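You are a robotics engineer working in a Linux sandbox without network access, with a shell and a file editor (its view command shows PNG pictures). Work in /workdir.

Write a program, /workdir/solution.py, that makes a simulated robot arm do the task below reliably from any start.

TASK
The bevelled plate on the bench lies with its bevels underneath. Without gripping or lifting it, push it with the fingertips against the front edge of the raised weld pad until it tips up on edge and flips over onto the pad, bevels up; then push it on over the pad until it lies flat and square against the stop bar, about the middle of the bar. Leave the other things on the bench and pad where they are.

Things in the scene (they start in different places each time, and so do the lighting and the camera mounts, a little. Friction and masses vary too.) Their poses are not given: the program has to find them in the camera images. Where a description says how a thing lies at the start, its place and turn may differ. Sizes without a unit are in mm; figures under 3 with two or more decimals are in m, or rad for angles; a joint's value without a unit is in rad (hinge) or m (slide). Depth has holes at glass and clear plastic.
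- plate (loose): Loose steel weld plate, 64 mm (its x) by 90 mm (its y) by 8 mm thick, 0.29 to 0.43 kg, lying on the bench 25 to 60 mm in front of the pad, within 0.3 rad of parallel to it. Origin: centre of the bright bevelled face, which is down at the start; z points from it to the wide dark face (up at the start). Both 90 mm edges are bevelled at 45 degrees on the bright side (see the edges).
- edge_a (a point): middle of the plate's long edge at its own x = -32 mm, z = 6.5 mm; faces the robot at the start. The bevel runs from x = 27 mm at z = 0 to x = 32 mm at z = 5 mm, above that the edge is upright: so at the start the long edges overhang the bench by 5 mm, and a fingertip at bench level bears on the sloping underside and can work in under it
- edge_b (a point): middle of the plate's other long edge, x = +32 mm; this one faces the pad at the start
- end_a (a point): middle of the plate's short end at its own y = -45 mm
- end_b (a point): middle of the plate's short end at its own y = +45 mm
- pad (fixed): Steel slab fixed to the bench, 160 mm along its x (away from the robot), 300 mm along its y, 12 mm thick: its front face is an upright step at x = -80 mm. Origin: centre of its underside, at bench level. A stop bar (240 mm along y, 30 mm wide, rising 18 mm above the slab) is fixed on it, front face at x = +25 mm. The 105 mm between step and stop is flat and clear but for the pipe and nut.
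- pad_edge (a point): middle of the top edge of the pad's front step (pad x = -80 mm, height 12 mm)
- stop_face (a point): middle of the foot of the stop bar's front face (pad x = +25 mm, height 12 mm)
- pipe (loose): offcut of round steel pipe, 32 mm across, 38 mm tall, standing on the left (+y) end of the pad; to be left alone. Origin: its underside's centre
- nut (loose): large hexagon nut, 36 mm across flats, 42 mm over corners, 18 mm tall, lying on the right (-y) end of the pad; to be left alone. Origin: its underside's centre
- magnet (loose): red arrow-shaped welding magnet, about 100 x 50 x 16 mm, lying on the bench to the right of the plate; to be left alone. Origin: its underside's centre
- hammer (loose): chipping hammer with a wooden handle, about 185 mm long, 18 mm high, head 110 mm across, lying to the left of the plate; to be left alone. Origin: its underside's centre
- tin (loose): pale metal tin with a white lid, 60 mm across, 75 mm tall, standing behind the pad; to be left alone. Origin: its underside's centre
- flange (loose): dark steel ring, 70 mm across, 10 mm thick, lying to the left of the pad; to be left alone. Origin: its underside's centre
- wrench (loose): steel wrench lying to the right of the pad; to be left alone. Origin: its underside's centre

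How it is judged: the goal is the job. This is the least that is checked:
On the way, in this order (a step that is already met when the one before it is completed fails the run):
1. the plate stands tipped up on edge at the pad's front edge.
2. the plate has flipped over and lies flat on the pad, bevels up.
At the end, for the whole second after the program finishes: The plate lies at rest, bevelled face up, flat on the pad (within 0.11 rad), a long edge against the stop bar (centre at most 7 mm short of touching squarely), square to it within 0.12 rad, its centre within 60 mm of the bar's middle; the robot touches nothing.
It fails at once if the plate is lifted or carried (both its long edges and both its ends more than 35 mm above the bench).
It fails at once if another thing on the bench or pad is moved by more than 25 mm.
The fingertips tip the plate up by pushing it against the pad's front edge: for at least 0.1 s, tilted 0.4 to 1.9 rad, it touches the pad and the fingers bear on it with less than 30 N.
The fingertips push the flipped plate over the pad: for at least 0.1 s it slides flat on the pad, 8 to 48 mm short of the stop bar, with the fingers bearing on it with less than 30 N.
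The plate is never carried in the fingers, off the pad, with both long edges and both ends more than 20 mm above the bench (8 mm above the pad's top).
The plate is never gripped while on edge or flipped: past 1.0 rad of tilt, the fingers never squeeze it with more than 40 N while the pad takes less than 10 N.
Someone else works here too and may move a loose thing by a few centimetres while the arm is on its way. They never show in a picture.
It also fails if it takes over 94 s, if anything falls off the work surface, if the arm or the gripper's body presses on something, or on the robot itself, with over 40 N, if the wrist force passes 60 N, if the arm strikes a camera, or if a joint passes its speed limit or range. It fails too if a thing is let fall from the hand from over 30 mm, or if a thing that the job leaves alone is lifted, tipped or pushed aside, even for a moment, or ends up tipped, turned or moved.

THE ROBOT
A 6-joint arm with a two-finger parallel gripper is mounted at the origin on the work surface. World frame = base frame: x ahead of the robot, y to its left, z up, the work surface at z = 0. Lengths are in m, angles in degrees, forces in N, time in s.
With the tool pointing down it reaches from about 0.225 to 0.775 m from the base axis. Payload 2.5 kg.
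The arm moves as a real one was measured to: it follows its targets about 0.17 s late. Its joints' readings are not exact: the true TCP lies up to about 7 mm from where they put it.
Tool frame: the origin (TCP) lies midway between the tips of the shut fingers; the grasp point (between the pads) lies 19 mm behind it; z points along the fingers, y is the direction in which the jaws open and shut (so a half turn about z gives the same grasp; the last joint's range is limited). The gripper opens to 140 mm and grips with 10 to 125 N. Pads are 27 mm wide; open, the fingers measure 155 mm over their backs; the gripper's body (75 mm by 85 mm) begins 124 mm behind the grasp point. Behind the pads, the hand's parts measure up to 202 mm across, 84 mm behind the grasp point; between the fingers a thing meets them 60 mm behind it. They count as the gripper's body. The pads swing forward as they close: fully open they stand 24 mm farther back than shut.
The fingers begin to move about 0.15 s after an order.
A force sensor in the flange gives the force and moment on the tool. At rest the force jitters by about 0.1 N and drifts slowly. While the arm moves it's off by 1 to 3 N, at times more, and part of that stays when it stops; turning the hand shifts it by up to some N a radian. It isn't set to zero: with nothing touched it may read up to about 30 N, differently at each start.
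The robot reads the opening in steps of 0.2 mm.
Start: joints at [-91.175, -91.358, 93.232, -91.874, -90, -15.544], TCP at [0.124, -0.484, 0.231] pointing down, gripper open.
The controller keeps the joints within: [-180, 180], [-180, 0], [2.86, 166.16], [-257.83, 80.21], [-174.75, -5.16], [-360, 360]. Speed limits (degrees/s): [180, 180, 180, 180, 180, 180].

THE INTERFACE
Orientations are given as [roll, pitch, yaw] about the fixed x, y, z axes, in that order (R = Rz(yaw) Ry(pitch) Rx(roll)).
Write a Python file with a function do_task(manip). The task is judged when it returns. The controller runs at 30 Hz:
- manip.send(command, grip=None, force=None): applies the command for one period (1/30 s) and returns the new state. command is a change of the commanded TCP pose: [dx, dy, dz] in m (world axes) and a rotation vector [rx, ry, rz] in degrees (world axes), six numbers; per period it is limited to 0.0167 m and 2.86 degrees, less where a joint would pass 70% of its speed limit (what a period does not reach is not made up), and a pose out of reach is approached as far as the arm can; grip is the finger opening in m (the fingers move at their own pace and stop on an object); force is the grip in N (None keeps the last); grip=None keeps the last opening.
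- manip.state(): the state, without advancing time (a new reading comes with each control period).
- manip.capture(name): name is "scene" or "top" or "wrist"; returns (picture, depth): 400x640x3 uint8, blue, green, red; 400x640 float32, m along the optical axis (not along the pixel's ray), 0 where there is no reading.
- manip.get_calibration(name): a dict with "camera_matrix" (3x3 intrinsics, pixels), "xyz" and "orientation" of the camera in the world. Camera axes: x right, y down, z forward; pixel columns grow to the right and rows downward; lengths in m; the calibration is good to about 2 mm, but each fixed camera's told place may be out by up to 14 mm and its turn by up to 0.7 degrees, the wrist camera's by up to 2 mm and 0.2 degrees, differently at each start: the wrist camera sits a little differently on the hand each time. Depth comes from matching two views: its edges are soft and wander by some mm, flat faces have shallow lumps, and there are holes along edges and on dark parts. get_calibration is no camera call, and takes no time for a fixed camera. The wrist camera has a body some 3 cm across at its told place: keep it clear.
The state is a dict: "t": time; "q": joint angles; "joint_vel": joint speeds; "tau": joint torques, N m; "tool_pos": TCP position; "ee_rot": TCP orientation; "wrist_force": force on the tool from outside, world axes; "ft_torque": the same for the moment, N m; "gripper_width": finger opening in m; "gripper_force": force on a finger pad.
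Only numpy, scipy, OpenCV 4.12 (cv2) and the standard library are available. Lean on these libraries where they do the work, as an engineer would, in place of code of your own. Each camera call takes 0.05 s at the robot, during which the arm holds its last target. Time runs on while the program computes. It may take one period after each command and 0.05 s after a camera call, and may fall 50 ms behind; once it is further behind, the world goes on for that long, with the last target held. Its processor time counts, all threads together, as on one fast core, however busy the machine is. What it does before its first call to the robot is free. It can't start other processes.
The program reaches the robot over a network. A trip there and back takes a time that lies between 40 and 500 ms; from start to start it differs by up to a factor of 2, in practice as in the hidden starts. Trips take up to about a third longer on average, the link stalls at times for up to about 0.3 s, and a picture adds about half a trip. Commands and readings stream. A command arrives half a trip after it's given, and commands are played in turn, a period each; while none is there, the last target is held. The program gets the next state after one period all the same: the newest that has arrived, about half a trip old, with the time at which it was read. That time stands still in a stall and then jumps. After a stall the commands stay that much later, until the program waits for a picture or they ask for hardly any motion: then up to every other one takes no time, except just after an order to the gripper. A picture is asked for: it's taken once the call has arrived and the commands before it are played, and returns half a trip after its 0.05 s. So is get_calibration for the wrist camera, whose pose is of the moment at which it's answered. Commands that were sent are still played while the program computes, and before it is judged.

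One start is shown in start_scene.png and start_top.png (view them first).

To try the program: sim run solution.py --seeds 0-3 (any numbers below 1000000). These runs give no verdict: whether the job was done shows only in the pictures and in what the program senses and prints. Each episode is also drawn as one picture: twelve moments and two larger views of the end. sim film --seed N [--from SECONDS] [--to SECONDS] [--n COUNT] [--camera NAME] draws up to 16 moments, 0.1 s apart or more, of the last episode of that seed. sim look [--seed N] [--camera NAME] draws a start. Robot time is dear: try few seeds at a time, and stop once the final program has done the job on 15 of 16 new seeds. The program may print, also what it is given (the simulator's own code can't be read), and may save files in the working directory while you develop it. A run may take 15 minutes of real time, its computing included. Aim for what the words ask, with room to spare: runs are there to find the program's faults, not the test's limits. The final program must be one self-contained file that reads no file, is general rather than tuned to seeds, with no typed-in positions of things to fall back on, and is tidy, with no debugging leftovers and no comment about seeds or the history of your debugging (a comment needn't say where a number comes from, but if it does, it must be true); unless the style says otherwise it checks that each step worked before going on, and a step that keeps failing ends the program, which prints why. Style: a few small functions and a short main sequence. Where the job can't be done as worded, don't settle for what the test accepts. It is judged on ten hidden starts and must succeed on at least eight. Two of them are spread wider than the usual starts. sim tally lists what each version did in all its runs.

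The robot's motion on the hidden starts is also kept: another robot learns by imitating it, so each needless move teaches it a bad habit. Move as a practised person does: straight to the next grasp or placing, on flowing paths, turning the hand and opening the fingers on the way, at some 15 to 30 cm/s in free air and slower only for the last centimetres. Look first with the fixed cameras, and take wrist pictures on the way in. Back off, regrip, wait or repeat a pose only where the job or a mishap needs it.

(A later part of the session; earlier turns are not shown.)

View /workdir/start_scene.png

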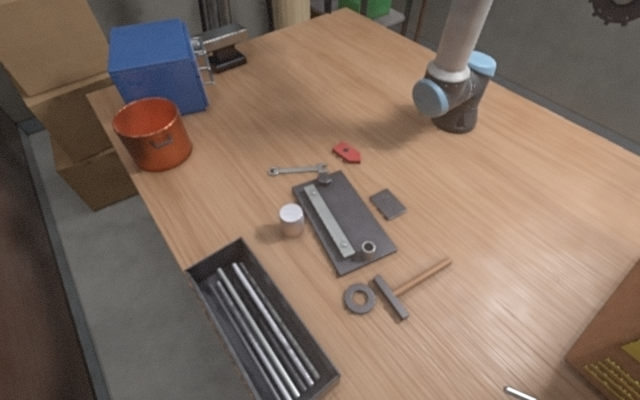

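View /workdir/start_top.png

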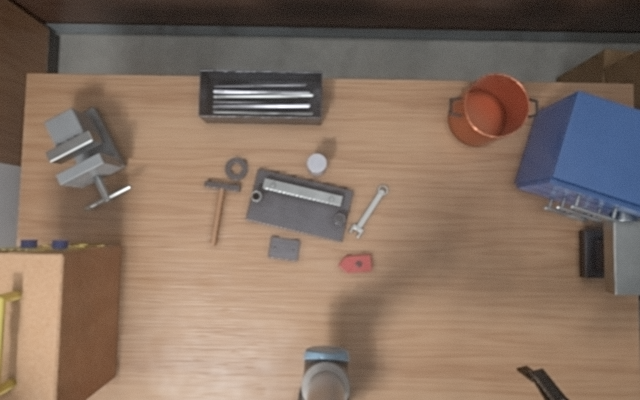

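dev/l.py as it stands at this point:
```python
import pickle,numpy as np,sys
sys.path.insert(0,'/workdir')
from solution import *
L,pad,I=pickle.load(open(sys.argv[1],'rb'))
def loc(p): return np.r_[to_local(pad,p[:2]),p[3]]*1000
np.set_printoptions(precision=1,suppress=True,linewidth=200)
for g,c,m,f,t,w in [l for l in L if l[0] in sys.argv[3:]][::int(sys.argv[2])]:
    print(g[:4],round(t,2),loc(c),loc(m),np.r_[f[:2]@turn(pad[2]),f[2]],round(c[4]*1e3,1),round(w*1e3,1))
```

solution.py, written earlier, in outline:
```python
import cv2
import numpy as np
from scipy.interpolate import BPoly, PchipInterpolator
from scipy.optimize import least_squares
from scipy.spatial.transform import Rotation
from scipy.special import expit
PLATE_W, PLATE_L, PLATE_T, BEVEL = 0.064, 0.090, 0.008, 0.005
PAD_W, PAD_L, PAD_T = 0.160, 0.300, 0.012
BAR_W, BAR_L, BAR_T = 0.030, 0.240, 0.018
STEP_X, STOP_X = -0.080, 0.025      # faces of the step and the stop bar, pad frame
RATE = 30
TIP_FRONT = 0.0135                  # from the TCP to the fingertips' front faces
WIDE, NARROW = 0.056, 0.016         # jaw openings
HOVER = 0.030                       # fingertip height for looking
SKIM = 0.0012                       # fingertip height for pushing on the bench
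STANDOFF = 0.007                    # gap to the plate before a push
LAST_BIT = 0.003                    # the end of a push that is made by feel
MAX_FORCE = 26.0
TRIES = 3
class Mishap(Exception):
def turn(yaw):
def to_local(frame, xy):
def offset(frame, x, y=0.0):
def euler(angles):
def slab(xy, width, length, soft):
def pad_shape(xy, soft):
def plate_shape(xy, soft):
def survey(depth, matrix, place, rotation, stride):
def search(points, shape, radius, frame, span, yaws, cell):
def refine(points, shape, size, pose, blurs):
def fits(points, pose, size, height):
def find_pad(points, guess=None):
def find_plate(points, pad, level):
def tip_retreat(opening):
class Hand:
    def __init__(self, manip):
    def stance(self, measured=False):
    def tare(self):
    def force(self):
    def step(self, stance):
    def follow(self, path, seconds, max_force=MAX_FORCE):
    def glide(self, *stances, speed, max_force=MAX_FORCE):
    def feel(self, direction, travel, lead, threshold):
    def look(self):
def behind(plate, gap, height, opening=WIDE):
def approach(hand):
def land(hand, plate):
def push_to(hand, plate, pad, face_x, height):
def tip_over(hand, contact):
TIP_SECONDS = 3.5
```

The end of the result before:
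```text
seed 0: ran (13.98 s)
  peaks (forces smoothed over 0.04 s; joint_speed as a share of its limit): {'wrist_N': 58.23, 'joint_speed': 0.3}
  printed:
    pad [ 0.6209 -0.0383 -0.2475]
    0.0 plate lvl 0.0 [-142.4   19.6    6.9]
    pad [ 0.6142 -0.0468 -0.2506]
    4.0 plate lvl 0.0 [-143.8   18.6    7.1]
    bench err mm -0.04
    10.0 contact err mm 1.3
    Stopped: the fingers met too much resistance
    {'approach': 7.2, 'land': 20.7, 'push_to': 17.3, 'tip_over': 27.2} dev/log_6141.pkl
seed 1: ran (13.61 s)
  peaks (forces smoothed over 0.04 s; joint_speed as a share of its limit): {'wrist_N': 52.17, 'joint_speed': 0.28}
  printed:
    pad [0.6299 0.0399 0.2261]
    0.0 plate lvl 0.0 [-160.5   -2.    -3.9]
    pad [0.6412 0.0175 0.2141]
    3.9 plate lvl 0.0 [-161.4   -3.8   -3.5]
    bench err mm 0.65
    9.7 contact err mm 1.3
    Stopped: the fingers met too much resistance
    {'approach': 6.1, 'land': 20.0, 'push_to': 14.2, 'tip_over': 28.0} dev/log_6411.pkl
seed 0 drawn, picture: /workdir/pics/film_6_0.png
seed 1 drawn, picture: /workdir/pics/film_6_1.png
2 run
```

```bash
cd /workdir/dev; python3 l.py log_6141.pkl 2 tip_over;  python3 l.py log_6411.pkl 2 tip_over
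```

```text
tip_ 10.04 [-140.7   12.1    1.2] [-142.6   12.2    0.9] [-11.6  -0.7  10. ] 56.0 56.1
tip_ 10.12 [-140.7   12.1    1.3] [-142.5   12.2    0.9] [-13.5  -0.7  12.3] 56.0 56.1
tip_ 10.16 [-140.7   12.1    1.4] [-142.5   12.2    0.9] [-14.9  -0.6  13.4] 56.0 56.1
tip_ 10.24 [-140.7   12.1    1.6] [-142.4   12.2    0.9] [-16.4  -0.8  14.5] 56.0 56.1
tip_ 10.32 [-140.8   12.1    1.8] [-142.4   12.2    0.8] [-17.3  -1.1  15. ] 56.0 56.1
tip_ 10.37 [-140.8   12.1    2.1] [-142.4   12.2    0.8] [-17.5  -0.9  15. ] 56.0 56.1
tip_ 10.45 [-140.8   12.1    2.4] [-142.4   12.2    0.9] [-16.8  -0.8  13.4] 56.0 56.1
tip_ 10.5 [-140.8   12.1    2.9] [-142.4   12.2    0.9] [-16.1  -0.7  12.1] 56.0 56.1
tip_ 10.58 [-140.9   12.1    3.3] [-142.4   12.2    1. ] [-14.2  -0.7   8. ] 56.0 56.1
tip_ 10.64 [-140.9   12.1    3.8] [-142.5   12.2    1.1] [-12.6  -0.8   4.4] 56.0 56.1
tip_ 10.69 [-140.9   12.1    4.4] [-142.5   12.2    1.2] [-11.   -0.4   1.2] 56.0 55.9
tip_ 10.77 [-140.9   12.1    5. ] [-142.6   12.2    1.4] [-9.6 -0.2 -1.5] 56.0 55.9
tip_ 10.84 [-140.9   12.1    5.7] [-142.6   12.2    1.8] [-9.2 -0.1 -1.6] 56.0 55.9
tip_ 10.92 [-141.    12.1    6.5] [-142.6   12.2    2.3] [-9.   0.  -1.7] 56.0 55.9
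tip_ 10.98 [-141.    12.1    7.3] [-142.6   12.2    2.8] [-8.8  0.1 -2. ] 56.0 55.9
tip_ 11.04 [-141.    12.1    8.1] [-142.6   12.2    3.3] [-8.9 -0.  -1.9] 56.0 55.9
tip_ 11.09 [-141.    12.1    9. ] [-142.6   12.2    3.7] [-8.9 -0.  -2. ] 56.0 55.9
tip_ 11.18 [-141.    12.1    9.9] [-142.5   12.2    4.6] [-9.1 -0.3 -2.3] 56.0 55.9
tip_ 11.24 [-140.9   12.1   10.9] [-142.6   12.2    5.3] [-8.7 -0.1 -2.4] 55.9 55.9
tip_ 11.32 [-140.8   12.1   11.9] [-142.5   12.2    6.1] [-8.7 -0.4 -2.2] 55.6 55.9
tip_ 11.38 [-140.6   12.1   13. ] [-142.5   12.2    6.9] [-8.7 -0.1 -1.9] 55.3 55.9
tip_ 11.45 [-140.3   12.1   14.1] [-142.4   12.2    7.8] [-8.1  0.  -2.1] 54.9 55.9
tip_ 11.52 [-140.1   12.1   15.3] [-142.4   12.2    8.7] [-7.8  0.1 -1.8] 54.4 55.9
tip_ 11.58 [-139.7   12.1   16.4] [-142.3   12.2    9.6] [-7.6  0.3 -1.7] 53.9 55.9
tip_ 11.63 [-139.4   12.1   17.6] [-142.2   12.2   10.3] [-8.  -0.  -0.8] 53.3 55.8
tip_ 11.72 [-139.    12.1   18.8] [-142.    12.2   11.6] [-7.9 -0.1 -1. ] 52.6 55.5
tip_ 11.75 [-138.5   12.1   20.1] [-141.9   12.1   12.1] [-8.  -1.  -0.9] 51.6 55.3
tip_ 11.82 [-137.9   12.1   21.3] [-141.7   12.1   13.2] [-8.7 -0.9 -0.6] 50.6 54.9
tip_ 11.92 [-137.2   12.1   22.6] [-141.4   12.1   14.7] [-9.  -0.4 -0.3] 49.4 54.1
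tip_ 11.97 [-136.4   12.1   23.8] [-141.2   12.1   15.6] [-9.9 -0.9 -0.3] 48.1 53.7
tip_ 12.03 [-135.6   12.1   25.1] [-141.    12.1   16.6] [-11.   -1.   -0.1] 46.7 53.2
tip_ 12.12 [-134.7   12.1   26.3] [-140.6   12.1   18.1] [-12.7  -0.4   1.1] 45.4 52.0
tip_ 12.18 [-133.8   12.1   27.4] [-140.2   12.2   19.2] [-14.8  -0.4   1.6] 44.2 50.9
tip_ 12.24 [-132.8   12.1   28.4] [-139.8   12.2   20.2] [-16.8  -0.3   2.6] 43.0 50.0
tip_ 12.32 [-131.7   12.1   29.5] [-139.3   12.2   21.6] [-19.7   0.    3.8] 41.8 48.5
tip_ 12.38 [-130.4   12.1   30.5] [-138.9   12.2   22.5] [-22.3  -0.4   5.3] 40.5 47.4
tip_ 12.43 [-129.1   12.1   31.5] [-138.5   12.2   23.3] [-24.6  -0.3   6. ] 39.3 46.5
tip_ 9.75 [-140.8    0.     1.2] [-142.7   -0.     1.1] [-11.8   0.3  10.4] 56.0 55.9
tip_ 9.82 [-140.8    0.     1.3] [-142.6   -0.1    1.1] [-14.7   0.5  12.4] 56.0 55.9
tip_ 9.89 [-140.8    0.     1.4] [-142.5   -0.1    1. ] [-16.6   0.6  14.1] 56.0 56.1
tip_ 9.96 [-140.9    0.     1.6] [-142.5   -0.1    1. ] [-18.1   0.8  15.1] 56.0 56.1
tip_ 10.01 [-140.9    0.     1.8] [-142.4   -0.1    1. ] [-18.5   0.8  15.1] 56.0 56.1
tip_ 10.1 [-140.9    0.     2.1] [-142.4   -0.1    1. ] [-18.5   0.8  14.3] 56.0 56.1
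tip_ 10.14 [-140.9    0.     2.4] [-142.4   -0.1    1.1] [-18.1   0.4  13.8] 56.0 56.1
tip_ 10.22 [-140.9    0.     2.9] [-142.5   -0.1    1.1] [-16.9   0.   10.9] 56.0 56.1
tip_ 10.3 [-140.9    0.     3.3] [-142.5   -0.1    1.2] [-15.3  -0.6   7.2] 56.0 55.9
tip_ 10.37 [-141.     0.     3.8] [-142.5   -0.     1.3] [-13.7  -1.2   3.1] 56.0 55.9
tip_ 10.43 [-141.     0.     4.4] [-142.6   -0.     1.4] [-11.8  -1.8  -0.5] 56.0 55.9
tip_ 10.46 [-141.    0.    5.] [-142.6   -0.     1.6] [-11.4  -1.9  -1. ] 56.0 55.9
tip_ 10.55 [-141.     0.     5.7] [-142.6   -0.     2. ] [-11.1  -2.   -1.1] 56.0 55.9
tip_ 10.63 [-141.     0.     6.5] [-142.6   -0.     2.6] [-10.9  -2.   -1.3] 56.0 55.9
tip_ 10.69 [-141.    -0.     7.3] [-142.6   -0.     3. ] [-11.   -2.2  -1.3] 56.0 55.9
tip_ 10.76 [-141.     0.     8.1] [-142.6   -0.     3.6] [-11.   -2.1  -1.3] 56.0 55.9
tip_ 10.81 [-141.    0.    9.] [-142.6    0.     4.1] [-10.8  -2.1  -1.1] 56.0 55.9
tip_ 10.9 [-141.     0.     9.9] [-142.6   -0.     5. ] [-10.1  -2.   -0.7] 56.0 55.9
tip_ 10.94 [-140.9    0.    10.9] [-142.6   -0.     5.5] [-10.2  -1.8  -0.8] 55.9 55.9
tip_ 11.03 [-140.8    0.    11.9] [-142.5   -0.     6.5] [-9.8 -1.7 -0.8] 55.6 55.9
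tip_ 11.09 [-140.6    0.    13. ] [-142.5   -0.     7.2] [-9.9 -1.8 -0.9] 55.3 55.9
tip_ 11.17 [-140.4    0.    14.1] [-142.5    0.     8.2] [-9.3 -2.  -0.7] 54.9 55.9
tip_ 11.21 [-140.1    0.    15.3] [-142.4    0.     8.7] [-9.5 -1.8 -0.5] 54.4 55.9
tip_ 11.3 [-139.8    0.    16.5] [-142.2    0.1   10.1] [-9.6 -1.6 -0.8] 53.8 55.8
tip_ 11.37 [-139.5    0.    17.6] [-142.1    0.1   11.1] [-9.2 -1.3 -0.2] 53.3 55.6
tip_ 11.4 [-139.1    0.    18.8] [-142.1    0.1   11.5] [-9.5 -1.2 -0.1] 52.6 55.5
tip_ 11.5 [-138.6    0.    20.1] [-141.8    0.2   13.1] [-10.3   0.2   0.3] 51.6 54.9
tip_ 11.57 [-137.9    0.    21.3] [-141.6    0.3   14.2] [-10.9   0.5   0.1] 50.6 54.4
tip_ 11.62 [-137.3    0.    22.6] [-141.4    0.3   14.9] [-11.9   0.5   0.3] 49.4 54.1
tip_ 11.7 [-136.5    0.    23.8] [-141.1    0.3   16.3] [-13.    0.5   0.8] 48.1 53.4
tip_ 11.76 [-135.7    0.    25.1] [-140.8    0.3   17.3] [-13.4   0.4   1.3] 46.7 52.7
tip_ 11.82 [-134.8    0.    26.3] [-140.5    0.3   18.3] [-15.2   0.1   1.9] 45.4 52.0
tip_ 11.89 [-133.9    0.    27.4] [-140.1    0.3   19.6] [-17.    0.3   3.2] 44.2 50.9
tip_ 11.96 [-132.8    0.    28.4] [-139.6    0.3   20.8] [-19.2   0.2   4.4] 43.0 49.7
tip_ 12.03 [-131.7    0.    29.5] [-139.1    0.3   22. ] [-21.7  -0.1   5.4] 41.8 48.3
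tip_ 12.1 [-130.5    0.    30.5] [-138.5    0.3   23.3] [-25.    0.2   7. ] 40.5 46.8
```

```bash
cd /workdir/dev; which gcc g++ cc clang; cat > m2d.py <<'E'
import numpy as np
from scipy.interpolate import PchipInterpolator
V=np.array([[-27,0],[27,0],[32,5],[32,8],[-32,8],[-32,5]])*1e-3-[0,.0042]
Vc=V[:,0]+1j*V[:,1]; Ec=np.roll(Vc,-1)-Vc; Nc=-1j*Ec/abs(Ec)
def dot(a,b): return a.real*b.real+a.imag*b.imag
def cross(a,b): return a.real*b.imag-a.imag*b.real
def params(n,seed=0):
    r=np.random.default_rng(seed);u=r.uniform
    return dict(m=u(.29,.43,n),mf=u(.7,1.5,n),mw=u(.2,.9,n),mb=u(.25,.9,n),cs=u(.8,1.25,n),dx=u(-3e-4,3e-4,n),c=u(-4e-4,9e-4,n))
def sim(cmd,P,dt=4e-4,rec=False):
    """cmd: rows per 1/30 s of x (from first contact), tip z, opening, lean ; may be (T,4,n)"""
    n=len(P['m']); m=P['m']; I=m*(.064**2+.008**2)/12*.9
    if cmd.ndim==2: cmd=np.repeat(cmd[:,:,None],n,2)
    K=np.linalg.inv(np.array([[.13,.068],[.068,.052]])*1e-3)
    p=np.full(n,-.032+.0042j);v=np.zeros(n,complex);th=np.zeros(n);w=np.zeros(n)
    f=-.064+1j*(cmd[0,1]+P['c']);fv=np.zeros(n,complex);M=4.
    k=6e4;kd=25.
    S=np.zeros((20,n));SL=np.zeros((20,n));peak=np.zeros(n);minD=np.full(n,9.);R=[]
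    mu=np.vstack([P['mb']]*6+[P['mw']]*7+[P['mf']]*7)
    N=int((len(cmd)-1)/30/dt);Fs=np.zeros(n,complex)
    for it in range(N):
        t=it*dt*30;i=int(t);dc=cmd[i+1]-cmd[i];c=cmd[i]+dc*(t-i);vl=abs(dc[2])*15
        e=np.exp(1j*th);W=p+Vc[:,None]*e;fe=np.exp(1j*c[3])
        pen=np.empty((20,n));nr=np.empty((20,n),complex);pt=np.empty((20,n),complex)
        pen[:6]=-W.imag;nr[:6]=1j;pt[:6]=W
        a,b=W.real,.012-W.imag;pen[6:12]=np.minimum(a,b);nr[6:12]=np.where(a<b,-1,1j);pt[6:12]=W
        L=(W-f)/fe;a,b=-L.real,L.imag;pen[13:19]=np.where(a<.027,np.minimum(a,b),-1);nr[13:19]=np.where(a<b,1,-1j)*fe;pt[13:19]=W
        for j,q in((12,.012j),(19,f)):
            d=dot((q-p)/e-Vc[:,None],Nc[:,None]);ii=d.argmax(0);pen[j]=-d.max(0);nr[j]=-Nc[ii]*e;pt[j]=q
        rv=v+1j*w*(pt-p);rv[13:]-=fv
        Fn=np.maximum(k*pen-kd*dot(rv,nr),0)*(pen>0)
        vt=dot(rv,1j*nr);S-=k*vt*dt;SL[13:]+=k*.3*vl*dt
        sc=np.minimum(1,mu*Fn/(np.hypot(S,SL)+1e-9));S*=sc;SL*=sc
        F=nr*(Fn+1j*(S-8*vt*(sc>=1)*(Fn>0)))
        v+=(F.sum(0)/m-9.81j)*dt;w+=cross(pt-p,F).sum(0)/I*dt;p=p+v*dt;th=th+w*dt
        Ff=-F[13:].sum(0);d=(-.064+c[0]+P['dx']+1j*(c[1]+P['c']))-f
        Fa=(K[0,0]*d.real+K[0,1]*d.imag+1j*(K[0,1]*d.real+K[1,1]*d.imag))/P['cs']
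        fv+=(Fa+Ff-500*(fv-30*(dc[0]+1j*dc[1])))/M*dt;f=f+fv*dt
        Fs+=(Ff-Fs)*dt/.04;peak=np.maximum(peak,abs(Fs))
        D=((W[5]-f)/fe).imag;minD=np.where((-th<1)&(-th>.05),np.minimum(minD,D),minD)
        if rec and it%250==0:R.append((it*dt,-np.degrees(th),Fs.copy(),D*1e3,W[3].imag*1e3,f.copy()))
    return dict(th=-np.degrees(th),peak=peak,minD=minD*1e3,x=p.real*1e3,R=R)
def path(under,opening,lean,pre,times,tilt=(0,8,16,24,32,40,50,60,75,90),skim=.0012):
    t=np.radians(tilt);s,c=np.sin(t),np.cos(t)
    span=np.maximum(.064*c+.003*s,.059*c+.008*s);rise=.064*s+np.maximum(.005*(c-s),0)-.005
    a=np.radians(lean);u=np.array(under)*1e-3
    D=.005-skim+u
    x=.064-span+np.array(pre)*1e-3+D*np.sin(a);z=.005+rise-D*np.cos(a)
    Q=np.c_[x,z,np.array(opening)*1e-3,a];Q=np.vstack([Q,Q[-1]+[.016,0,0,0]])
    T=np.r_[0,np.cumsum(times)];out=PchipInterpolator(T,Q)(np.arange(0,T[-1],1/30))
    pre=np.linspace(out[0]*[0,1,1,1],out[0],10)
    return np.vstack([pre,out,np.repeat(out[-1:],20,0)])
def report(name,r):
    ok=abs(r['th']-180)<5
    print(name,'ok %.2f'%ok.mean(),'fell %.2f'%(r['th']<60).mean(),'peak',np.percentile(r['peak'],[50,90,100]).round(0),'minD',np.percentile(r['minD'][r['th']>60],[0,10,50]).round(1) if (r['th']>60).any() else '', 'x',np.percentile(r['x'][ok],[0,50,100]).round(0) if ok.any() else '',flush=True)
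E
cat > e1.py <<'E'
from m2d import *
from multiprocessing import Pool
P=params(150)
T=[.5,.35,.35,.35,.35,.35,.3,.3,.3,.4]
Z=[0]*10
C={
'old':([0,0,0,1.5,3.5,5.5,9,12,15,17],[56,56,53,48,43,38,32,25,16,16],Z,[1.5]*10),
'stick nojaw':(Z,[56]*10,Z,[1.5]*10),
'A':([0,0,0,0,0,1,3,7,13,17],[60,60,60,58,52,42,28,16,10,10],Z,[1.5]*10),
'B':([0,0,0,0,.5,2,5,9,14,17],[60,60,60,56,46,34,20,10,10,10],Z,[1.5]*10),
'C':([0,0,0,0,0,0,2,5,10,15],[60,60,60,60,56,46,32,18,10,10],Z,[1.5]*10),
'L1':([0,0,0,1,3,6,10,14,17,17],[60,60,58,48,36,24,12,10,10,10],[0,3,9,15,15,15,15,12,6,0],[1.5]*10),
'L2':([0,0,0,0,1.5,4,8,12,15,17],[60,60,58,48,36,24,12,10,10,10],[0,3,9,15,15,15,15,12,6,0],[1.5]*10),
'L3':([0,0,0,0,1,2.5,6,10,15,17],[60,60,58,48,36,24,12,10,10,10],[0,2,6,10,10,10,10,8,4,0],[1.5]*10),
}
def f(k): report(k,sim(path(*C[k],T),P))
Pool(4).map(f,list(C))
E
time OMP_NUM_THREADS=1 python3 e1.py
```

```text
stick nojaw ok 0.65 fell 0.00 peak [ 42.  79. 102.] minD [1.9 2.4 3. ] x [ 2. 12. 13.]
old ok 0.33 fell 0.59 peak [292. 552. 724.] minD [2.8 3.  3.4] x [ 3. 17. 48.]
A ok 0.75 fell 0.00 peak [ 89. 115. 166.] minD [2.4 3.  3.4] x [-33.  12.  24.]
B ok 0.49 fell 0.07 peak [124. 179. 753.] minD [2.5 3.  3.4] x [-39.  12.  32.]
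C ok 0.84 fell 0.00 peak [ 59.  90. 137.] minD [2.4 2.9 3.3] x [ 1. 12. 22.]
L1 ok 0.32 fell 0.47 peak [166. 662. 881.] minD [2.9 3.  3.5] x [-39.   6.  17.]
L2 ok 0.43 fell 0.26 peak [111. 547. 773.] minD [2.9 3.  3.4] x [-36.  10.  26.]
L3 ok 0.58 fell 0.15 peak [ 81. 524. 778.] minD [2.8 3.  3.5] x [-33.  11.  23.]
which: no gcc in (/usr/local/sbin:/usr/local/bin:/usr/sbin:/usr/bin:/sbin:/bin)
which: no g++ in (/usr/local/sbin:/usr/local/bin:/usr/sbin:/usr/bin:/sbin:/bin)
which: no cc in (/usr/local/sbin:/usr/local/bin:/usr/sbin:/usr/bin:/sbin:/bin)
which: no clang in (/usr/local/sbin:/usr/local/bin:/usr/sbin:/usr/bin:/sbin:/bin)

real	0m4.865s
user	0m18.144s
sys	0m0.086s
```

```bash
cd /workdir/dev; cat > e2.py <<'E'
from m2d import *
import pickle,sys
sys.path.insert(0,'/workdir')
from solution import to_local
np.set_printoptions(precision=1,suppress=True,linewidth=220)
L,pad,I=pickle.load(open('log_6141.pkl','rb'))
L=[l for l in L if l[0]=='tip_over']
cmd=np.array([[to_local(pad,l[1][:2])[0]+.1428,l[1][3],l[1][4],0] for l in L])
cmd=np.vstack([np.linspace(cmd[0]*[0,1,1,1],cmd[0],10),cmd,np.repeat(cmd[-1:],5,0)])
n=4
P=dict(m=np.full(n,.36),mf=np.array([1,1,1.5,1.5]),mw=np.array([.3,.7,.3,.7]),mb=np.full(n,.6),cs=np.ones(n),dx=np.zeros(n),c=np.zeros(n))
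def show(r,s=2):
    for t,th,F,D,zf,f in r['R'][::s]: print('%.1f'%t,'z%.1f'%(f[0].imag*1e3),th,F.real,F.imag,D,zf)
show(sim(cmd,P,rec=True))
L,pad,pl,plane,f0=pickle.load(open('p2.pkl','rb'))
cmd=np.array([[to_local(pad,c[:2])[0]+.1565,c[2]-plane@np.r_[c[:2],1]+.00135,.044,0] for t,c,s in L if t=='arc'])
cmd=np.vstack([np.linspace(cmd[0]*[0,1,1,1],cmd[0],10),cmd,np.repeat(cmd[-1:],5,0)])
show(sim(cmd,P,rec=True),4)
E
python3 e2.py
```

```text
0.0 z1.2 [-0. -0. -0. -0.] [0. 0. 0. 0.] [0. 0. 0. 0.] [3.8 3.8 3.8 3.8] [8. 8. 8. 8.]
0.2 z0.8 [-0.2 -0.2 -0.2 -0.2] [-16.1 -16.1 -16.  -16.1] [10.8 10.8 10.7 10.7] [3.9 3.9 3.9 3.9] [8. 8. 8. 8.]
0.4 z0.7 [-0.3 -0.3 -0.3 -0.3] [-24.5 -24.5 -24.5 -24.5] [20.4 20.4 20.3 20.3] [3.9 3.9 3.9 3.9] [8. 8. 8. 8.]
0.6 z1.0 [-0.1 -0.1 -0.1 -0.1] [-19.7 -19.7 -19.6 -19.7] [10.8 10.9 10.7 10.7] [3.8 3.8 3.8 3.8] [8. 8. 8. 8.]
0.8 z1.9 [0.6 0.6 0.6 0.6] [-12.7 -12.7 -12.7 -12.7] [-1.5 -1.5 -1.5 -1.5] [3.7 3.7 3.8 3.8] [8.  7.9 8.  7.9]
1.0 z3.5 [2.1 2.1 2.1 2.1] [-11.7 -11.7 -11.7 -11.7] [-1.7 -1.7 -1.7 -1.7] [3.7 3.7 3.8 3.8] [8.  7.9 8.  7.9]
1.2 z5.6 [4. 4. 4. 4.] [-10.9 -10.9 -10.9 -10.9] [-1.6 -1.6 -1.6 -1.6] [3.7 3.7 3.7 3.7] [7.9 7.9 7.9 7.9]
1.4 z8.2 [6.3 6.3 6.3 6.3] [-10.2 -10.2 -10.2 -10.2] [-1.2 -1.2 -1.2 -1.2] [3.7 3.7 3.7 3.7] [7.9 7.9 7.9 7.9]
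1.6 z11.2 [9. 9. 9. 9.] [-10.2 -10.2 -10.2 -10.2] [-0.8 -0.8 -0.8 -0.8] [3.7 3.7 3.8 3.8] [7.9 7.9 7.9 7.9]
1.8 z14.5 [12. 12. 12. 12.] [-12.3 -12.3 -12.3 -12.3] [0.1 0.1 0.1 0.1] [3.8 3.8 3.8 3.8] [7.9 7.9 7.9 7.9]
2.0 z18.1 [16.9 15.2 16.9 15.2] [-12.1 -15.1 -12.1 -15.1] [1.2 1.4 1.2 1.4] [3.8 3.8 3.8 3.8] [6.2 7.9 6.2 7.9]
2.2 z21.7 [20.8 18.5 20.8 18.5] [-17.  -22.1 -17.  -22.2] [3.6 4.2 3.6 4.2] [3.9 3.9 3.9 3.9] [5.7 7.8 5.7 7.8]
2.4 z25.1 [24.8 21.9 24.7 21.8] [-24.6 -32.8 -25.  -33.1] [8.1 9.2 8.2 9.2] [4.1 4.1 4.  4. ] [5.1 7.7 5.1 7.7]
2.6 z28.0 [28.6 24.8 28.3 24.6] [-36.  -48.  -37.  -48.5] [15.8 17.2 16.2 17.2] [4.4 4.4 4.3 4.2] [4.5 7.6 4.5 7.6]
2.8 z30.1 [31.7 26.9 31.2 26.6] [-52.9 -68.5 -55.2 -69.4] [29.4 28.9 30.2 28.9] [4.8 4.6 4.5 4.4] [3.9 7.4 4.  7.4]
0.0 z1.3 [-0. -0. -0. -0.] [0. 0. 0. 0.] [0. 0. 0. 0.] [3.7 3.7 3.7 3.7] [8. 8. 8. 8.]
0.4 z1.1 [-0.2 -0.1 -0.1 -0.1] [-20.1 -20.1 -20.  -20. ] [13.4 13.5 13.3 13.4] [3.7 3.7 3.7 3.7] [8. 8. 8. 8.]
0.8 z3.6 [2.  2.  2.  2.1] [-11. -11. -11. -11.] [-1.7 -1.7 -1.7 -1.7] [3.6 3.6 3.6 3.6] [8.  8.  8.  7.9]
1.2 z6.2 [4.4 4.4 4.4 4.4] [-12.2 -12.2 -12.2 -12.2] [-1.5 -1.5 -1.5 -1.5] [3.6 3.6 3.6 3.6] [7.9 7.9 7.9 7.9]
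1.6 z8.8 [6.7 6.7 6.7 6.7] [-13.9 -13.9 -13.9 -13.9] [-0.9 -0.9 -0.9 -0.9] [3.6 3.6 3.6 3.6] [7.9 7.9 7.9 7.9]
2.0 z11.4 [9. 9. 9. 9.] [-15.3 -15.3 -15.3 -15.3] [-0.2 -0.2 -0.2 -0.2] [3.6 3.6 3.6 3.6] [7.9 7.9 7.9 7.9]
2.4 z13.9 [11.3 11.4 11.4 11.4] [-16.4 -16.4 -16.4 -16.4] [0.6 0.6 0.6 0.6] [3.6 3.6 3.6 3.6] [7.9 7.9 7.9 7.9]
2.8 z16.5 [13.7 13.7 13.7 13.7] [-17.3 -17.3 -17.3 -17.3] [1.5 1.5 1.5 1.5] [3.6 3.6 3.7 3.7] [7.9 7.9 7.9 7.9]
3.2 z19.2 [17.9 16.1 17.9 16.1] [-14.8 -18.2 -14.8 -18.2] [2.2 2.5 2.2 2.5] [3.7 3.7 3.7 3.7] [6.1 7.9 6.1 7.9]
3.6 z21.9 [20.8 18.5 20.8 18.5] [-13.6 -18.7 -13.6 -18.7] [2.7 3.4 2.7 3.4] [3.7 3.7 3.7 3.7] [5.7 7.8 5.7 7.8]
4.0 z24.6 [23.7 20.9 23.7 20.9] [-11.6 -18.9 -11.6 -18.9] [2.8 4.3 2.7 4.3] [3.7 3.7 3.7 3.7] [5.3 7.8 5.3 7.8]
4.4 z27.2 [26.6 23.3 26.6 23.3] [ -9.  -19.1  -9.  -19.1] [2.4 5.3 2.3 5.3] [3.7 3.7 3.7 3.7] [4.9 7.8 4.9 7.8]
4.8 z29.8 [29.6 25.8 29.7 25.8] [ -5.5 -19.   -5.4 -19. ] [1.2 6.2 1.1 6.2] [3.6 3.7 3.6 3.7] [4.4 7.8 4.4 7.8]
5.2 z32.5 [32.7 28.2 32.7 28.3] [ -1.2 -18.9  -1.1 -18.9] [-0.9  7.1 -1.   7.1] [3.6 3.7 3.6 3.7] [4.  7.8 4.  7.8]
5.6 z34.9 [34.8 30.7 34.8 30.7] [ -1.  -18.7  -0.8 -18.6] [-1.   8.  -1.2  8. ] [2.8 3.8 2.9 3.8] [3.7 7.8 3.7 7.8]
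6.0 z37.2 [36.8 33.2 36.9 33.2] [ -1.  -18.2  -0.7 -18.2] [-1.   8.8 -1.1  8.8] [2.1 3.8 2.1 3.8] [3.4 7.8 3.4 7.8]
6.4 z39.5 [38.9 38.8 39.  38.8] [-0.9 -1.3 -0.7 -1.1] [-0.9 -0.7 -1.1 -0.9] [1.4 1.4 1.4 1.4] [3.  3.1 3.  3.1]
6.8 z41.7 [41.2 41.2 41.3 41.2] [-1.2 -1.3 -1.  -1.1] [-0.6 -0.6 -0.8 -0.8] [0.9 1.  1.  1. ] [2.7 2.7 2.7 2.7]
7.2 z43.4 [43.8 43.7 43.8 43.8] [-3.5 -3.9 -3.2 -3.7] [1.6 1.8 1.4 1.5] [1. 1. 1. 1.] [2.3 2.3 2.3 2.3]
7.6 z45.0 [46.1 46.  46.1 46. ] [-8.  -8.7 -7.8 -8.4] [5.9 6.3 5.6 6.1] [1. 1. 1. 1.] [2. 2. 2. 2.]
8.0 z46.5 [48.3 48.2 48.3 48.2] [-13.2 -14.4 -13.2 -14.4] [11.8 12.8 11.8 12.7] [1.1 1.1 1.1 1.1] [1.8 1.9 1.8 1.9]
8.4 z47.7 [50.1 49.9 50.  49.9] [-15.5 -17.1 -15.8 -17.4] [15.4 16.7 15.7 17.1] [1.1 1.1 1.1 1.1] [1.7 1.8 1.7 1.8]
8.8 z47.7 [50.1 49.9 50.  49.9] [-15.4 -17.  -15.8 -17.3] [15.3 16.6 15.6 17. ] [1.1 1.1 1.1 1.1] [1.7 1.8 1.7 1.8]
```

```bash
cd /workdir/dev; sed -i 's/\[\[.13,.068\],\[.068,.052\]\]/[[.17,.08],[.08,.063]]/' m2d.py; python3 e2.py | cut -c1-130 | sed -n '2,14p;17,40p'
cat > opt.py <<'E'
from m2d import *
from multiprocessing import Pool
import sys
np.set_printoptions(precision=1,suppress=True,linewidth=200)
Z=np.array([1.2,10,18,26,33,39,44,47,48,48])
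tilt=(0,8,16,24,32,40,50,60,75,90)
T=[.4,.3,.3,.3,.3,.35,.35,.35,.3,.35]
def mk(q):
    pre=np.r_[q[:8],q[7],q[7]]; under=[0,0,0,0,0,0,2,6,12,18]
    o=np.array([0,0,*np.cumsum(np.abs(q[8:15])+1e-3),0.]);o[-1]=o[-2];o=60-50*o/o[-1]
    return path(under,o,[0]*10,pre,T),o
n=40
def ev(a):
    Q,seed=a;P=params(n,seed)
    cmd=np.concatenate([np.repeat(mk(q)[0][:-22,:,None],n,2) for q in Q],2)
    r=sim(cmd,{k:np.tile(v,len(Q)) for k,v in P.items()},dt=5e-4)
    c=(np.minimum(r['peak'],80)/25)**3+30*(r['th']<80)+3*np.maximum(2.2-r['minD'],0).clip(0,3)**2
    return c.reshape(len(Q),n).mean(1)
if __name__=='__main__':
    mu=np.array([1.8,1.8,1.6,1.3,1,.5,0,0, .2,.3,.6,1,1,1,.5]);sd=np.r_[[.3]*4,[.5]*4,[.25]*7]
    rg=np.random.default_rng(0);pool=Pool(4)
    for g in range(22):
        Q=mu+sd*rg.standard_normal((48,len(mu)));Q[:,:2]=Q[:,:2].clip(1.5,3)
        c=np.concatenate(pool.map(ev,[(Q[i::4],g) for i in range(4)]));Q=np.vstack([Q[i::4] for i in range(4)])
        E=Q[np.argsort(c)[:10]];mu=E.mean(0);sd=.7*sd+.3*E.std(0)
        print(g,np.sort(c)[:10].mean().round(2),mu[:8],mk(mu)[1],flush=True)
    np.save('mu.npy',mu);report('fin',sim(mk(mu)[0],params(300,99)))
E
time OMP_NUM_THREADS=1 python3 opt.py
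```

```text
0.2 z0.9 [-0.2 -0.2 -0.2 -0.2] [-13.  -13.  -12.9 -12.9] [8.3 8.4 8.2 8.3] [3.8 3.8 3.9 3.9] [8. 8. 8. 8.]
0.4 z0.8 [-0.3 -0.3 -0.3 -0.3] [-18.6 -18.6 -18.6 -18.6] [15.8 15.9 15.7 15.8] [3.9 3.9 3.9 3.9] [8. 8. 8. 8.]
0.6 z1.1 [-0.1 -0.1 -0.1 -0.1] [-14.8 -14.8 -14.7 -14.8] [7.6 7.7 7.5 7.6] [3.8 3.8 3.8 3.8] [8. 8. 8. 8.]
0.8 z2.0 [0.7 0.7 0.7 0.7] [-9.7 -9.8 -9.7 -9.7] [-1.6 -1.6 -1.6 -1.6] [3.7 3.7 3.7 3.7] [8.  8.  8.  7.9]
1.0 z3.6 [2.1 2.1 2.1 2.1] [-9. -9. -9. -9.] [-1.8 -1.8 -1.8 -1.8] [3.7 3.7 3.7 3.7] [8.  7.9 7.9 7.9]
1.2 z5.7 [4. 4. 4. 4.] [-8.6 -8.6 -8.6 -8.6] [-1.6 -1.6 -1.6 -1.6] [3.7 3.7 3.7 3.7] [7.9 7.9 7.9 7.9]
1.4 z8.2 [6.3 6.3 6.3 6.3] [-8. -8. -8. -8.] [-1.3 -1.3 -1.3 -1.3] [3.7 3.7 3.7 3.7] [7.9 7.9 7.9 7.9]
1.6 z11.3 [9.9 9.  9.9 9. ] [-7.4 -8.  -7.4 -8. ] [-0.9 -1.  -0.9 -1. ] [3.7 3.7 3.7 3.7] [7.  7.9 7.  7.9]
1.8 z14.6 [13.2 12.  13.3 12. ] [-8.5 -9.9 -8.5 -9.9] [-0.3 -0.3 -0.3 -0.3] [3.7 3.8 3.8 3.8] [6.6 7.9 6.6 7.9]
2.0 z18.1 [16.9 15.2 16.9 15.2] [ -9.7 -12.2  -9.6 -12.2] [0.6 0.8 0.6 0.8] [3.8 3.8 3.8 3.8] [6.2 7.9 6.2 7.9]
2.2 z21.8 [20.8 18.6 20.8 18.5] [-13.7 -18.  -13.8 -18.1] [2.6 3.1 2.6 3.1] [3.9 3.9 3.8 3.9] [5.7 7.8 5.7 7.8]
2.4 z25.2 [24.9 21.9 24.8 21.8] [-20.  -26.7 -20.2 -26.9] [6.3 7.2 6.3 7.2] [4.1 4.1 4.  4. ] [5.1 7.8 5.1 7.8]
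2.6 z28.2 [28.6 24.9 28.4 24.7] [-29.2 -39.1 -29.9 -39.5] [12.5 13.7 12.7 13.7] [4.4 4.3 4.2 4.2] [4.5 7.7 4.5 7.6]
0.4 z1.2 [-0.1 -0.1 -0.1 -0.1] [-15.2 -15.2 -15.2 -15.2] [9.9 9.9 9.8 9.8] [3.7 3.7 3.7 3.7] [8. 8. 8. 8.]
0.8 z3.7 [2.1 2.1 2.1 2.1] [-8.5 -8.5 -8.5 -8.5] [-1.8 -1.8 -1.8 -1.8] [3.6 3.6 3.6 3.6] [8.  7.9 7.9 7.9]
1.2 z6.3 [4.4 4.4 4.4 4.4] [-9.7 -9.7 -9.7 -9.7] [-1.5 -1.5 -1.5 -1.5] [3.6 3.6 3.6 3.6] [7.9 7.9 7.9 7.9]
1.6 z8.8 [6.7 6.7 6.7 6.7] [-11.1 -11.1 -11.1 -11.1] [-1. -1. -1. -1.] [3.6 3.6 3.6 3.6] [7.9 7.9 7.9 7.9]
2.0 z11.4 [9.  9.1 9.1 9.1] [-12.1 -12.1 -12.1 -12.1] [-0.5 -0.5 -0.5 -0.5] [3.6 3.6 3.6 3.6] [7.9 7.9 7.9 7.9]
2.4 z14.0 [11.4 11.4 11.4 11.4] [-13. -13. -13. -13.] [0.1 0.2 0.2 0.2] [3.6 3.6 3.6 3.6] [7.9 7.9 7.9 7.9]
2.8 z16.7 [15.2 13.7 15.2 13.7] [-12.  -13.7 -12.  -13.7] [0.9 0.8 0.9 0.8] [3.6 3.6 3.6 3.6] [6.4 7.9 6.4 7.9]
3.2 z19.3 [18.  16.1 18.  16.1] [-11.6 -14.4 -11.6 -14.4] [1.4 1.6 1.4 1.6] [3.6 3.6 3.6 3.7] [6.  7.9 6.  7.9]
3.6 z21.9 [20.8 18.5 20.8 18.5] [-10.6 -14.8 -10.6 -14.8] [1.7 2.3 1.7 2.3] [3.6 3.7 3.7 3.7] [5.7 7.9 5.7 7.9]
4.0 z24.6 [23.7 20.9 23.7 20.9] [ -9.  -14.9  -9.  -14.9] [1.8 3.  1.8 3. ] [3.6 3.7 3.7 3.7] [5.3 7.9 5.3 7.9]
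4.4 z27.2 [26.6 23.3 26.6 23.3] [ -6.9 -15.   -6.9 -15. ] [1.4 3.8 1.4 3.8] [3.6 3.7 3.6 3.7] [4.9 7.8 4.9 7.8]
4.8 z29.8 [29.6 25.8 29.6 25.8] [ -4.1 -15.   -4.1 -14.9] [0.5 4.5 0.4 4.5] [3.6 3.7 3.6 3.7] [4.4 7.8 4.4 7.8]
5.2 z32.4 [32.6 28.2 32.6 28.2] [ -1.1 -14.9  -0.9 -14.9] [-1.   5.2 -1.1  5.2] [3.5 3.7 3.5 3.7] [4.  7.8 4.  7.8]
5.6 z34.9 [34.7 30.7 34.7 30.7] [ -1.  -14.7  -0.8 -14.6] [-1.   5.9 -1.2  5.9] [2.8 3.7 2.8 3.7] [3.7 7.8 3.7 7.8]
6.0 z37.2 [36.7 34.6 36.8 34.9] [ -1.  -11.   -0.7 -10.2] [-1.   4.9 -1.1  4.6] [2.1 3.5 2.1 3.3] [3.4 6.3 3.4 5.8]
6.4 z39.5 [38.9 38.8 38.9 38.8] [-0.9 -1.  -0.7 -0.8] [-0.9 -0.9 -1.1 -1.1] [1.4 1.3 1.4 1.4] [3.1 3.1 3.1 3.1]
6.8 z41.6 [41.2 41.1 41.2 41.2] [-1.2 -1.3 -1.  -1.1] [-0.6 -0.7 -0.8 -0.8] [0.9 0.9 0.9 0.9] [2.7 2.7 2.7 2.7]
7.2 z43.4 [43.7 43.6 43.7 43.7] [-3.  -3.3 -2.8 -3.1] [1.2 1.3 1.  1. ] [0.9 0.9 1.  1. ] [2.3 2.3 2.3 2.3]
7.6 z45.0 [46.  45.9 46.  46. ] [-6.5 -7.  -6.3 -6.7] [4.4 4.7 4.2 4.4] [1. 1. 1. 1.] [2. 2. 2. 2.]
8.0 z46.5 [48.2 48.1 48.2 48.1] [-10.5 -11.3 -10.5 -11.2] [9.  9.6 8.9 9.5] [1. 1. 1. 1.] [1.8 1.9 1.8 1.9]
8.4 z47.7 [49.9 49.8 49.9 49.8] [-12.4 -13.4 -12.4 -13.5] [11.7 12.5 11.8 12.7] [1.1 1.1 1.1 1.1] [1.8 1.8 1.7 1.8]
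8.8 z47.7 [49.9 49.7 49.9 49.7] [-12.3 -13.3 -12.3 -13.4] [11.6 12.4 11.7 12.6] [1.1 1.1 1.1 1.1] [1.8 1.8 1.8 1.8]
0 23.23 [ 1.7  1.8  1.7  1.3  1.1  0.7  0.4 -0.2] [60.  60.  58.9 54.5 48.  37.6 27.6 14.5 10.  10. ]
1 23.47 [ 1.6  1.8  1.8  1.1  1.   1.   0.4 -0.2] [60.  60.  59.4 57.8 50.8 40.1 31.3 14.3 10.  10. ]
2 18.79 [ 1.7  1.7  1.7  1.   1.1  1.3  0.7 -0.1] [60.  60.  59.7 59.5 53.8 43.9 34.5 13.3 10.  10. ]
3 15.58 [ 1.6  1.8  1.8  1.   1.1  1.9  0.7 -0.1] [60.  60.  59.6 59.1 53.9 44.8 36.5 12.  10.  10. ]
4 13.45 [ 1.6  1.7  1.7  1.   1.   2.1  0.9 -0.2] [60.  60.  58.6 58.  54.  43.6 34.4 11.  10.  10. ]
5 10.04 [ 1.7  1.8  1.8  1.1  1.5  2.3  0.9 -0.5] [60.  60.  59.5 58.5 55.4 45.7 35.8 10.6 10.  10. ]
6 10.05 [ 1.8  1.8  1.8  1.2  1.4  2.4  0.8 -0.8] [60.  60.  59.6 59.4 57.6 48.2 37.4 10.1 10.  10. ]
7 8.64 [ 1.8  1.8  1.8  1.2  1.7  2.5  0.9 -1. ] [60.  60.  59.9 59.9 58.6 49.1 38.5 10.4 10.  10. ]
8 7.17 [ 1.8  1.8  1.8  1.4  1.7  2.6  0.9 -1.2] [60.  60.  59.6 59.3 58.5 48.1 37.2 10.5 10.  10. ]
9 8.57 [ 1.8  1.8  1.9  1.5  1.8  2.5  1.1 -1.3] [60.  60.  58.9 58.5 57.8 48.3 37.  10.8 10.  10. ]
10 5.98 [ 1.8  1.8  2.   1.5  1.5  2.4  1.3 -1.5] [60.  60.  59.4 59.3 58.8 50.2 37.7 10.5 10.  10. ]
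11 6.66 [ 1.9  1.8  2.   1.5  1.5  2.3  1.4 -1.5] [60.  60.  59.8 59.5 59.5 52.6 39.4 10.4 10.  10. ]
12 8.38 [ 1.9  1.9  2.1  1.5  1.5  2.1  1.5 -1.6] [60.  60.  59.4 58.6 58.4 51.  37.7 10.2 10.  10. ]
13 6.84 [ 1.9  1.9  2.   1.5  1.6  2.1  1.5 -1.7] [60.  60.  59.6 58.9 58.9 50.7 37.  10.  10.  10. ]
14 4.95 [ 1.9  1.9  2.1  1.5  1.6  2.1  1.6 -1.7] [60.  60.  60.  59.6 59.3 51.9 37.5 10.1 10.  10. ]
15 6.97 [ 1.9  1.8  1.9  1.5  1.5  2.   1.6 -1.9] [60.  60.  59.8 59.6 59.3 51.7 37.1 10.4 10.  10. ]
16 6.93 [ 1.9  1.8  1.9  1.5  1.6  1.8  1.5 -1.8] [60.  60.  59.1 59.  58.2 50.2 35.9 10.4 10.  10. ]
17 4.78 [ 1.8  1.9  2.1  1.5  1.4  1.7  1.5 -1.9] [60.  60.  59.7 59.6 59.2 50.9 35.3 10.3 10.  10. ]
18 6.01 [ 1.8  2.   2.1  1.6  1.4  1.7  1.5 -1.8] [60.  60.  59.3 59.2 59.  51.2 35.2 10.2 10.  10. ]
19 6.91 [ 1.8  2.   2.   1.5  1.5  1.7  1.5 -1.7] [60.  60.  59.7 59.5 59.3 51.8 35.4 10.2 10.  10. ]
20 7.39 [ 1.8  1.9  2.   1.5  1.6  1.7  1.6 -1.7] [60.  60.  59.8 59.6 59.2 52.2 35.3 10.1 10.  10. ]
21 5.96 [ 1.8  1.9  1.8  1.5  1.6  1.6  1.6 -1.7] [60.  60.  60.  59.6 58.8 51.9 34.4 10.1 10.  10. ]
fin ok 0.84 fell 0.00 peak [ 39.  59. 110.] minD [2.  2.6 3.2] x [ 1. 12. 19.]

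real	1m6.383s
user	4m7.634s
sys	0m0.299s
```

```bash
cd /workdir/dev; cat > e3.py <<'E'
from opt import *
cmd=mk(np.load('mu.npy'))[0]
n=4
P=dict(m=np.full(n,.36),mf=np.array([1,1,1.5,1.5]),mw=np.array([.3,.7,.3,.7]),mb=np.full(n,.6),cs=np.ones(n),dx=np.zeros(n),c=np.zeros(n))
def show(r,s=1):
    for t,th,F,D,zf,f in r['R'][::s]: print('%.1f'%t,'%.1f %.1f'%(f[0].real*1e3,f[0].imag*1e3),th,F.real,F.imag,D,zf)
show(sim(cmd,P,rec=True))
P=params(300,99);r=sim(cmd,P)
for k in P: print(k,np.corrcoef(P[k],r['peak'])[0,1].round(2),np.corrcoef(P[k],r['x'])[0,1].round(2))
bad=abs(r['th']-180)>5
print(np.c_[P['mw'],P['mb'],P['mf'],r['th']/10,r['x']/10][bad][:20]*10)
E
python3 e3.py
```

```text
0.0 -64.0 1.2 [-0. -0. -0. -0.] [0. 0. 0. 0.] [0. 0. 0. 0.] [3.8 3.8 3.8 3.8] [8. 8. 8. 8.]
0.1 -63.9 1.1 [-0.1 -0.1 -0.1 -0.1] [-5.6 -5.6 -5.6 -5.6] [2.6 2.6 2.5 2.5] [3.8 3.8 3.8 3.8] [8. 8. 8. 8.]
0.2 -63.8 1.0 [-0.2 -0.1 -0.2 -0.1] [-10.9 -10.9 -10.9 -10.9] [7.1 7.1 7.  7. ] [3.8 3.8 3.8 3.8] [8. 8. 8. 8.]
0.3 -63.8 0.8 [-0.2 -0.2 -0.2 -0.2] [-16.2 -16.2 -16.1 -16.1] [11.7 11.7 11.6 11.6] [3.9 3.9 3.9 3.9] [8. 8. 8. 8.]
0.4 -63.8 1.6 [0.3 0.3 0.3 0.3] [-12.3 -12.3 -12.2 -12.2] [3.1 3.1 3.1 3.1] [3.7 3.7 3.8 3.7] [8. 8. 8. 8.]
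0.5 -63.8 3.5 [2.  2.  2.1 2. ] [-9.2 -9.2 -9.2 -9.2] [-1.4 -1.4 -1.4 -1.4] [3.7 3.7 3.7 3.7] [8. 8. 8. 8.]
0.6 -63.7 5.6 [3.9 3.9 3.9 3.9] [-9.3 -9.3 -9.3 -9.3] [-1.6 -1.6 -1.6 -1.6] [3.7 3.7 3.7 3.7] [7.9 7.9 7.9 7.9]
0.7 -63.6 7.8 [5.9 5.9 5.9 5.9] [-9.7 -9.7 -9.7 -9.7] [-1.4 -1.4 -1.4 -1.4] [3.7 3.7 3.7 3.7] [7.9 7.9 7.9 7.9]
0.8 -63.4 10.2 [8. 8. 8. 8.] [-10. -10. -10. -10.] [-1. -1. -1. -1.] [3.7 3.7 3.7 3.7] [7.9 7.9 7.9 7.9]
0.9 -63.1 12.8 [10.4 10.5 10.5 10.5] [-11. -11. -11. -11.] [-0.5 -0.5 -0.5 -0.5] [3.8 3.8 3.8 3.8] [7.9 7.9 7.9 7.9]
1.0 -62.5 15.5 [14.2 12.9 14.2 12.9] [ -9.4 -11.9  -9.4 -11.9] [-0.   0.1  0.   0.1] [3.8 3.8 3.8 3.8] [6.5 7.9 6.5 7.9]
1.1 -61.8 18.2 [17.  15.3 17.  15.3] [ -9.7 -12.5  -9.7 -12.5] [0.5 0.8 0.5 0.8] [3.8 3.8 3.8 3.8] [6.2 7.9 6.2 7.9]
1.2 -60.9 20.8 [19.7 17.6 19.7 17.6] [ -9.5 -13.4  -9.5 -13.4] [1.  1.5 1.  1.5] [3.8 3.8 3.8 3.8] [5.8 7.9 5.8 7.9]
1.3 -60.0 23.3 [22.4 19.9 22.4 19.9] [ -9.3 -14.7  -9.3 -14.7] [1.4 2.5 1.4 2.5] [3.8 3.8 3.8 3.8] [5.5 7.9 5.5 7.9]
1.4 -58.9 25.7 [25.1 22.2 25.1 22.2] [ -9.2 -16.5  -9.2 -16.5] [2.  3.7 2.  3.7] [3.8 3.8 3.8 3.8] [5.1 7.8 5.1 7.8]
1.5 -57.6 28.1 [27.8 24.4 27.8 24.4] [-10.1 -19.6 -10.1 -19.5] [2.9 5.6 2.9 5.6] [3.8 3.9 3.8 3.9] [4.7 7.8 4.7 7.8]
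1.6 -56.2 30.4 [30.5 26.6 30.5 26.6] [-11.  -23.1 -11.  -23. ] [4.1 8.  4.1 8. ] [3.8 3.9 3.8 3.9] [4.3 7.8 4.3 7.8]
1.7 -54.7 32.6 [33.3 28.7 33.3 28.7] [-10.9 -26.3 -11.2 -26.2] [ 4.8 10.5  5.  10.5] [3.9 4.  3.9 4. ] [3.9 7.7 3.9 7.7]
1.8 -53.0 34.8 [36.4 31.  36.2 30.9] [ -9.5 -29.4 -10.2 -29.7] [ 4.8 13.4  5.2 13.6] [4.1 4.1 4.  4. ] [3.4 7.7 3.4 7.7]
1.9 -51.0 36.9 [39.5 33.4 39.2 33.1] [ -7.5 -32.4  -9.  -33.6] [ 4.1 16.7  5.3 17.2] [4.4 4.4 4.2 4.2] [2.9 7.6 3.  7.6]
2.0 -48.9 38.8 [42.6 35.8 42.1 35.3] [ -5.7 -36.4  -8.3 -38.4] [ 3.3 21.   5.6 21.9] [4.8 4.8 4.4 4.4] [2.4 7.5 2.5 7.5]
2.1 -46.6 40.6 [45.8 43.7 45.2 43.1] [ -4.8  -8.2  -8.3 -19.5] [ 2.6  3.9  6.  11.2] [5.2 4.8 4.8 5. ] [2.  2.3 2.1 2.4]
2.2 -44.7 42.1 [48.5 47.6 47.7 47. ] [ -6.9  -7.6 -10.8  -8.5] [4.3 4.8 7.8 5.5] [5.8 5.4 5.2 5.1] [1.9 2.  1.9 2. ]
2.3 -43.1 43.1 [50.9 50.2 49.8 49.5] [ -7.6  -9.9 -12.8 -13.9] [ 5.4  7.3 10.2 11.1] [6.4 6.1 5.7 5.6] [1.8 1.9 1.8 1.8]
2.4 -41.7 44.0 [53.  52.6 51.9 51.5] [ -4.8  -6.7 -11.1 -12.7] [ 3.   4.7  9.1 10.5] [7.  6.9 6.3 6.2] [1.7 1.8 1.7 1.8]
2.5 -40.6 44.9 [54.4 54.3 53.8 53.5] [-4.2 -4.5 -7.8 -9.2] [2.7 2.9 6.3 7.5] [7.1 7.1 6.8 6.7] [1.7 1.7 1.7 1.7]
2.6 -39.4 45.5 [55.6 55.5 55.5 55.3] [-8.2 -8.7 -8.9 -9.7] [7.5 8.  8.2 8.9] [7.2 7.2 7.1 7.2] [1.5 1.6 1.5 1.6]
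2.7 -37.9 45.9 [57.1 57.  60.8 60.1] [-20.6 -21.9 -13.4 -15.2] [23.2 24.2 13.8 15.5] [ 7.4  7.4 10.8 10.4] [1.1 1.3 1.8 1.8]
2.8 -33.5 45.6 [66.  66.1 63.2 63.1] [-3.6 -2.9 -5.5 -4.9] [2.4 3.  6.4 5.3] [12.8 13.  11.  11.1] [1.1 1.2 1.1 1.2]
2.9 -28.8 45.8 [70.1 68.9 68.5 68.4] [-1.6 -1.6 -5.7 -6.9] [ 1.4  1.3  8.4 10.2] [14.2 13.8 13.5 13.5] [0.9 1.  1.  1. ]
3.0 -24.1 45.9 [75.  73.9 73.7 73.6] [-1.1 -1.2 -2.6 -3. ] [1.1 1.2 3.9 4.5] [15.8 15.5 15.4 15.4] [0.7 0.8 0.8 0.8]
3.1 -19.2 44.7 [80.  79.  78.9 78.9] [-0.7 -0.8 -1.3 -1.4] [0.7 0.8 1.9 2.1] [18.3 18.1 18.  18. ] [0.5 0.5 0.5 0.5]
3.2 -13.9 42.9 [85.2 84.2 84.2 84.2] [-0.4 -0.4 -0.6 -0.7] [0.4 0.4 0.9 1. ] [20.8 20.7 20.7 20.7] [0.2 0.2 0.3 0.3]
3.3 -8.9 42.2 [90.1 89.1 89.1 89.1] [-0.2 -0.2 -0.2 -0.3] [0.2 0.2 0.4 0.4] [21.8 21.8 21.8 21.8] [-0. -0. -0.  0.]
3.4 -4.2 42.2 [97.1 97.1 97.  97.1] [-0.6 -1.  -1.8 -1.3] [0.6 1.1 3.1 2.3] [21.6 21.7 21.6 21.6] [-0.1 -0.  -0.1 -0. ]
3.5 0.4 42.2 [106.  106.  106.1 106.1] [-0.3 -0.3 -0.5 -0.3] [0.3 0.3 0.9 0.6] [20.1 20.1 20.1 20.1] [-0.  -0.1 -0.  -0. ]
3.6 4.9 42.2 [121.2 123.9 122.  123.4] [-0. -0. -0. -0.] [0.  0.  0.1 0. ] [14.1 12.9 14.  12.9] [-0.1  0.2  0.3 -0.1]
3.7 6.5 42.3 [165.6 167.  163.6 165.5] [-0. -0. -0. -0.] [0. 0. 0. 0.] [-17.3 -17.7 -15.8 -16.6] [6.3 7.3 5.8 6.9]
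3.8 6.4 42.2 [164.2 175.4 163.3 177.5] [-0. -0. -0. -0.] [0. 0. 0. 0.] [-18.6 -23.8 -18.4 -25.4] [ 3.2 10.3  2.5 11.2]
3.9 6.3 42.2 [164.5 180.  163.6 179.6] [-0. -0. -0. -0.] [0. 0. 0. 0.] [-21.2 -27.2 -21.4 -27. ] [ 1.1 11.9 -0.1 11.8]
4.0 6.3 42.2 [163.5 180.  164.  180. ] [-0. -0. -0. -0.] [0. 0. 0. 0.] [-21.1 -27.2 -21.7 -27.2] [-0.  11.9 -0.  11.9]
4.1 6.3 42.2 [163.5 180.  164.  180. ] [-0. -0. -0. -0.] [0. 0. 0. 0.] [-21.1 -27.2 -21.7 -27.2] [-0.  11.9 -0.  11.9]
4.2 6.3 42.2 [163.5 180.  164.  180. ] [-0. -0. -0. -0.] [0. 0. 0. 0.] [-21.1 -27.2 -21.7 -27.2] [-0.  11.9 -0.  11.9]
m 0.02 -0.18
mf 0.26 0.03
mw 0.67 0.73
mb 0.11 0.16
cs -0.16 0.0
dx 0.03 0.03
c -0.16 -0.01
[[  2.5   6.   11.9 162.5  -8.6]
 [  2.9   5.3  11.8 165.  -14.9]
 [  2.6   3.7   7.8 163.5 -10.9]
 [  2.4   3.5   7.3 165.4 -15.9]
 [  3.4   6.3   8.5 159.8  -3.8]
 [  2.9   3.6  10.6 165.9 -17.7]
 [  3.4   3.9  12.5 161.4  -6.4]
 [  2.2   5.1  15.  165.3 -15.6]
 [  2.7   3.9  13.1 164.6 -13.6]
 [  2.5   5.6  15.  164.8 -14.3]
 [  3.4   2.7  14.  161.9  -7.3]
 [  2.3   3.8  14.7 167.3 -23. ]
 [  3.9   6.6   9.6 161.2  -6.1]
 [  2.5   4.4  14.7 164.7 -13.9]
 [  2.1   7.   10.4 162.1  -7.8]
 [  2.3   6.5  13.3 165.8 -17.4]
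 [  2.2   4.7   7.1 164.6 -13.5]
 [  3.9   7.2   8.8 158.8  -2.3]
 [  2.6   7.6  15.  162.3  -8.1]
 [  3.2   3.5  13.2 165.2 -15.5]]
```

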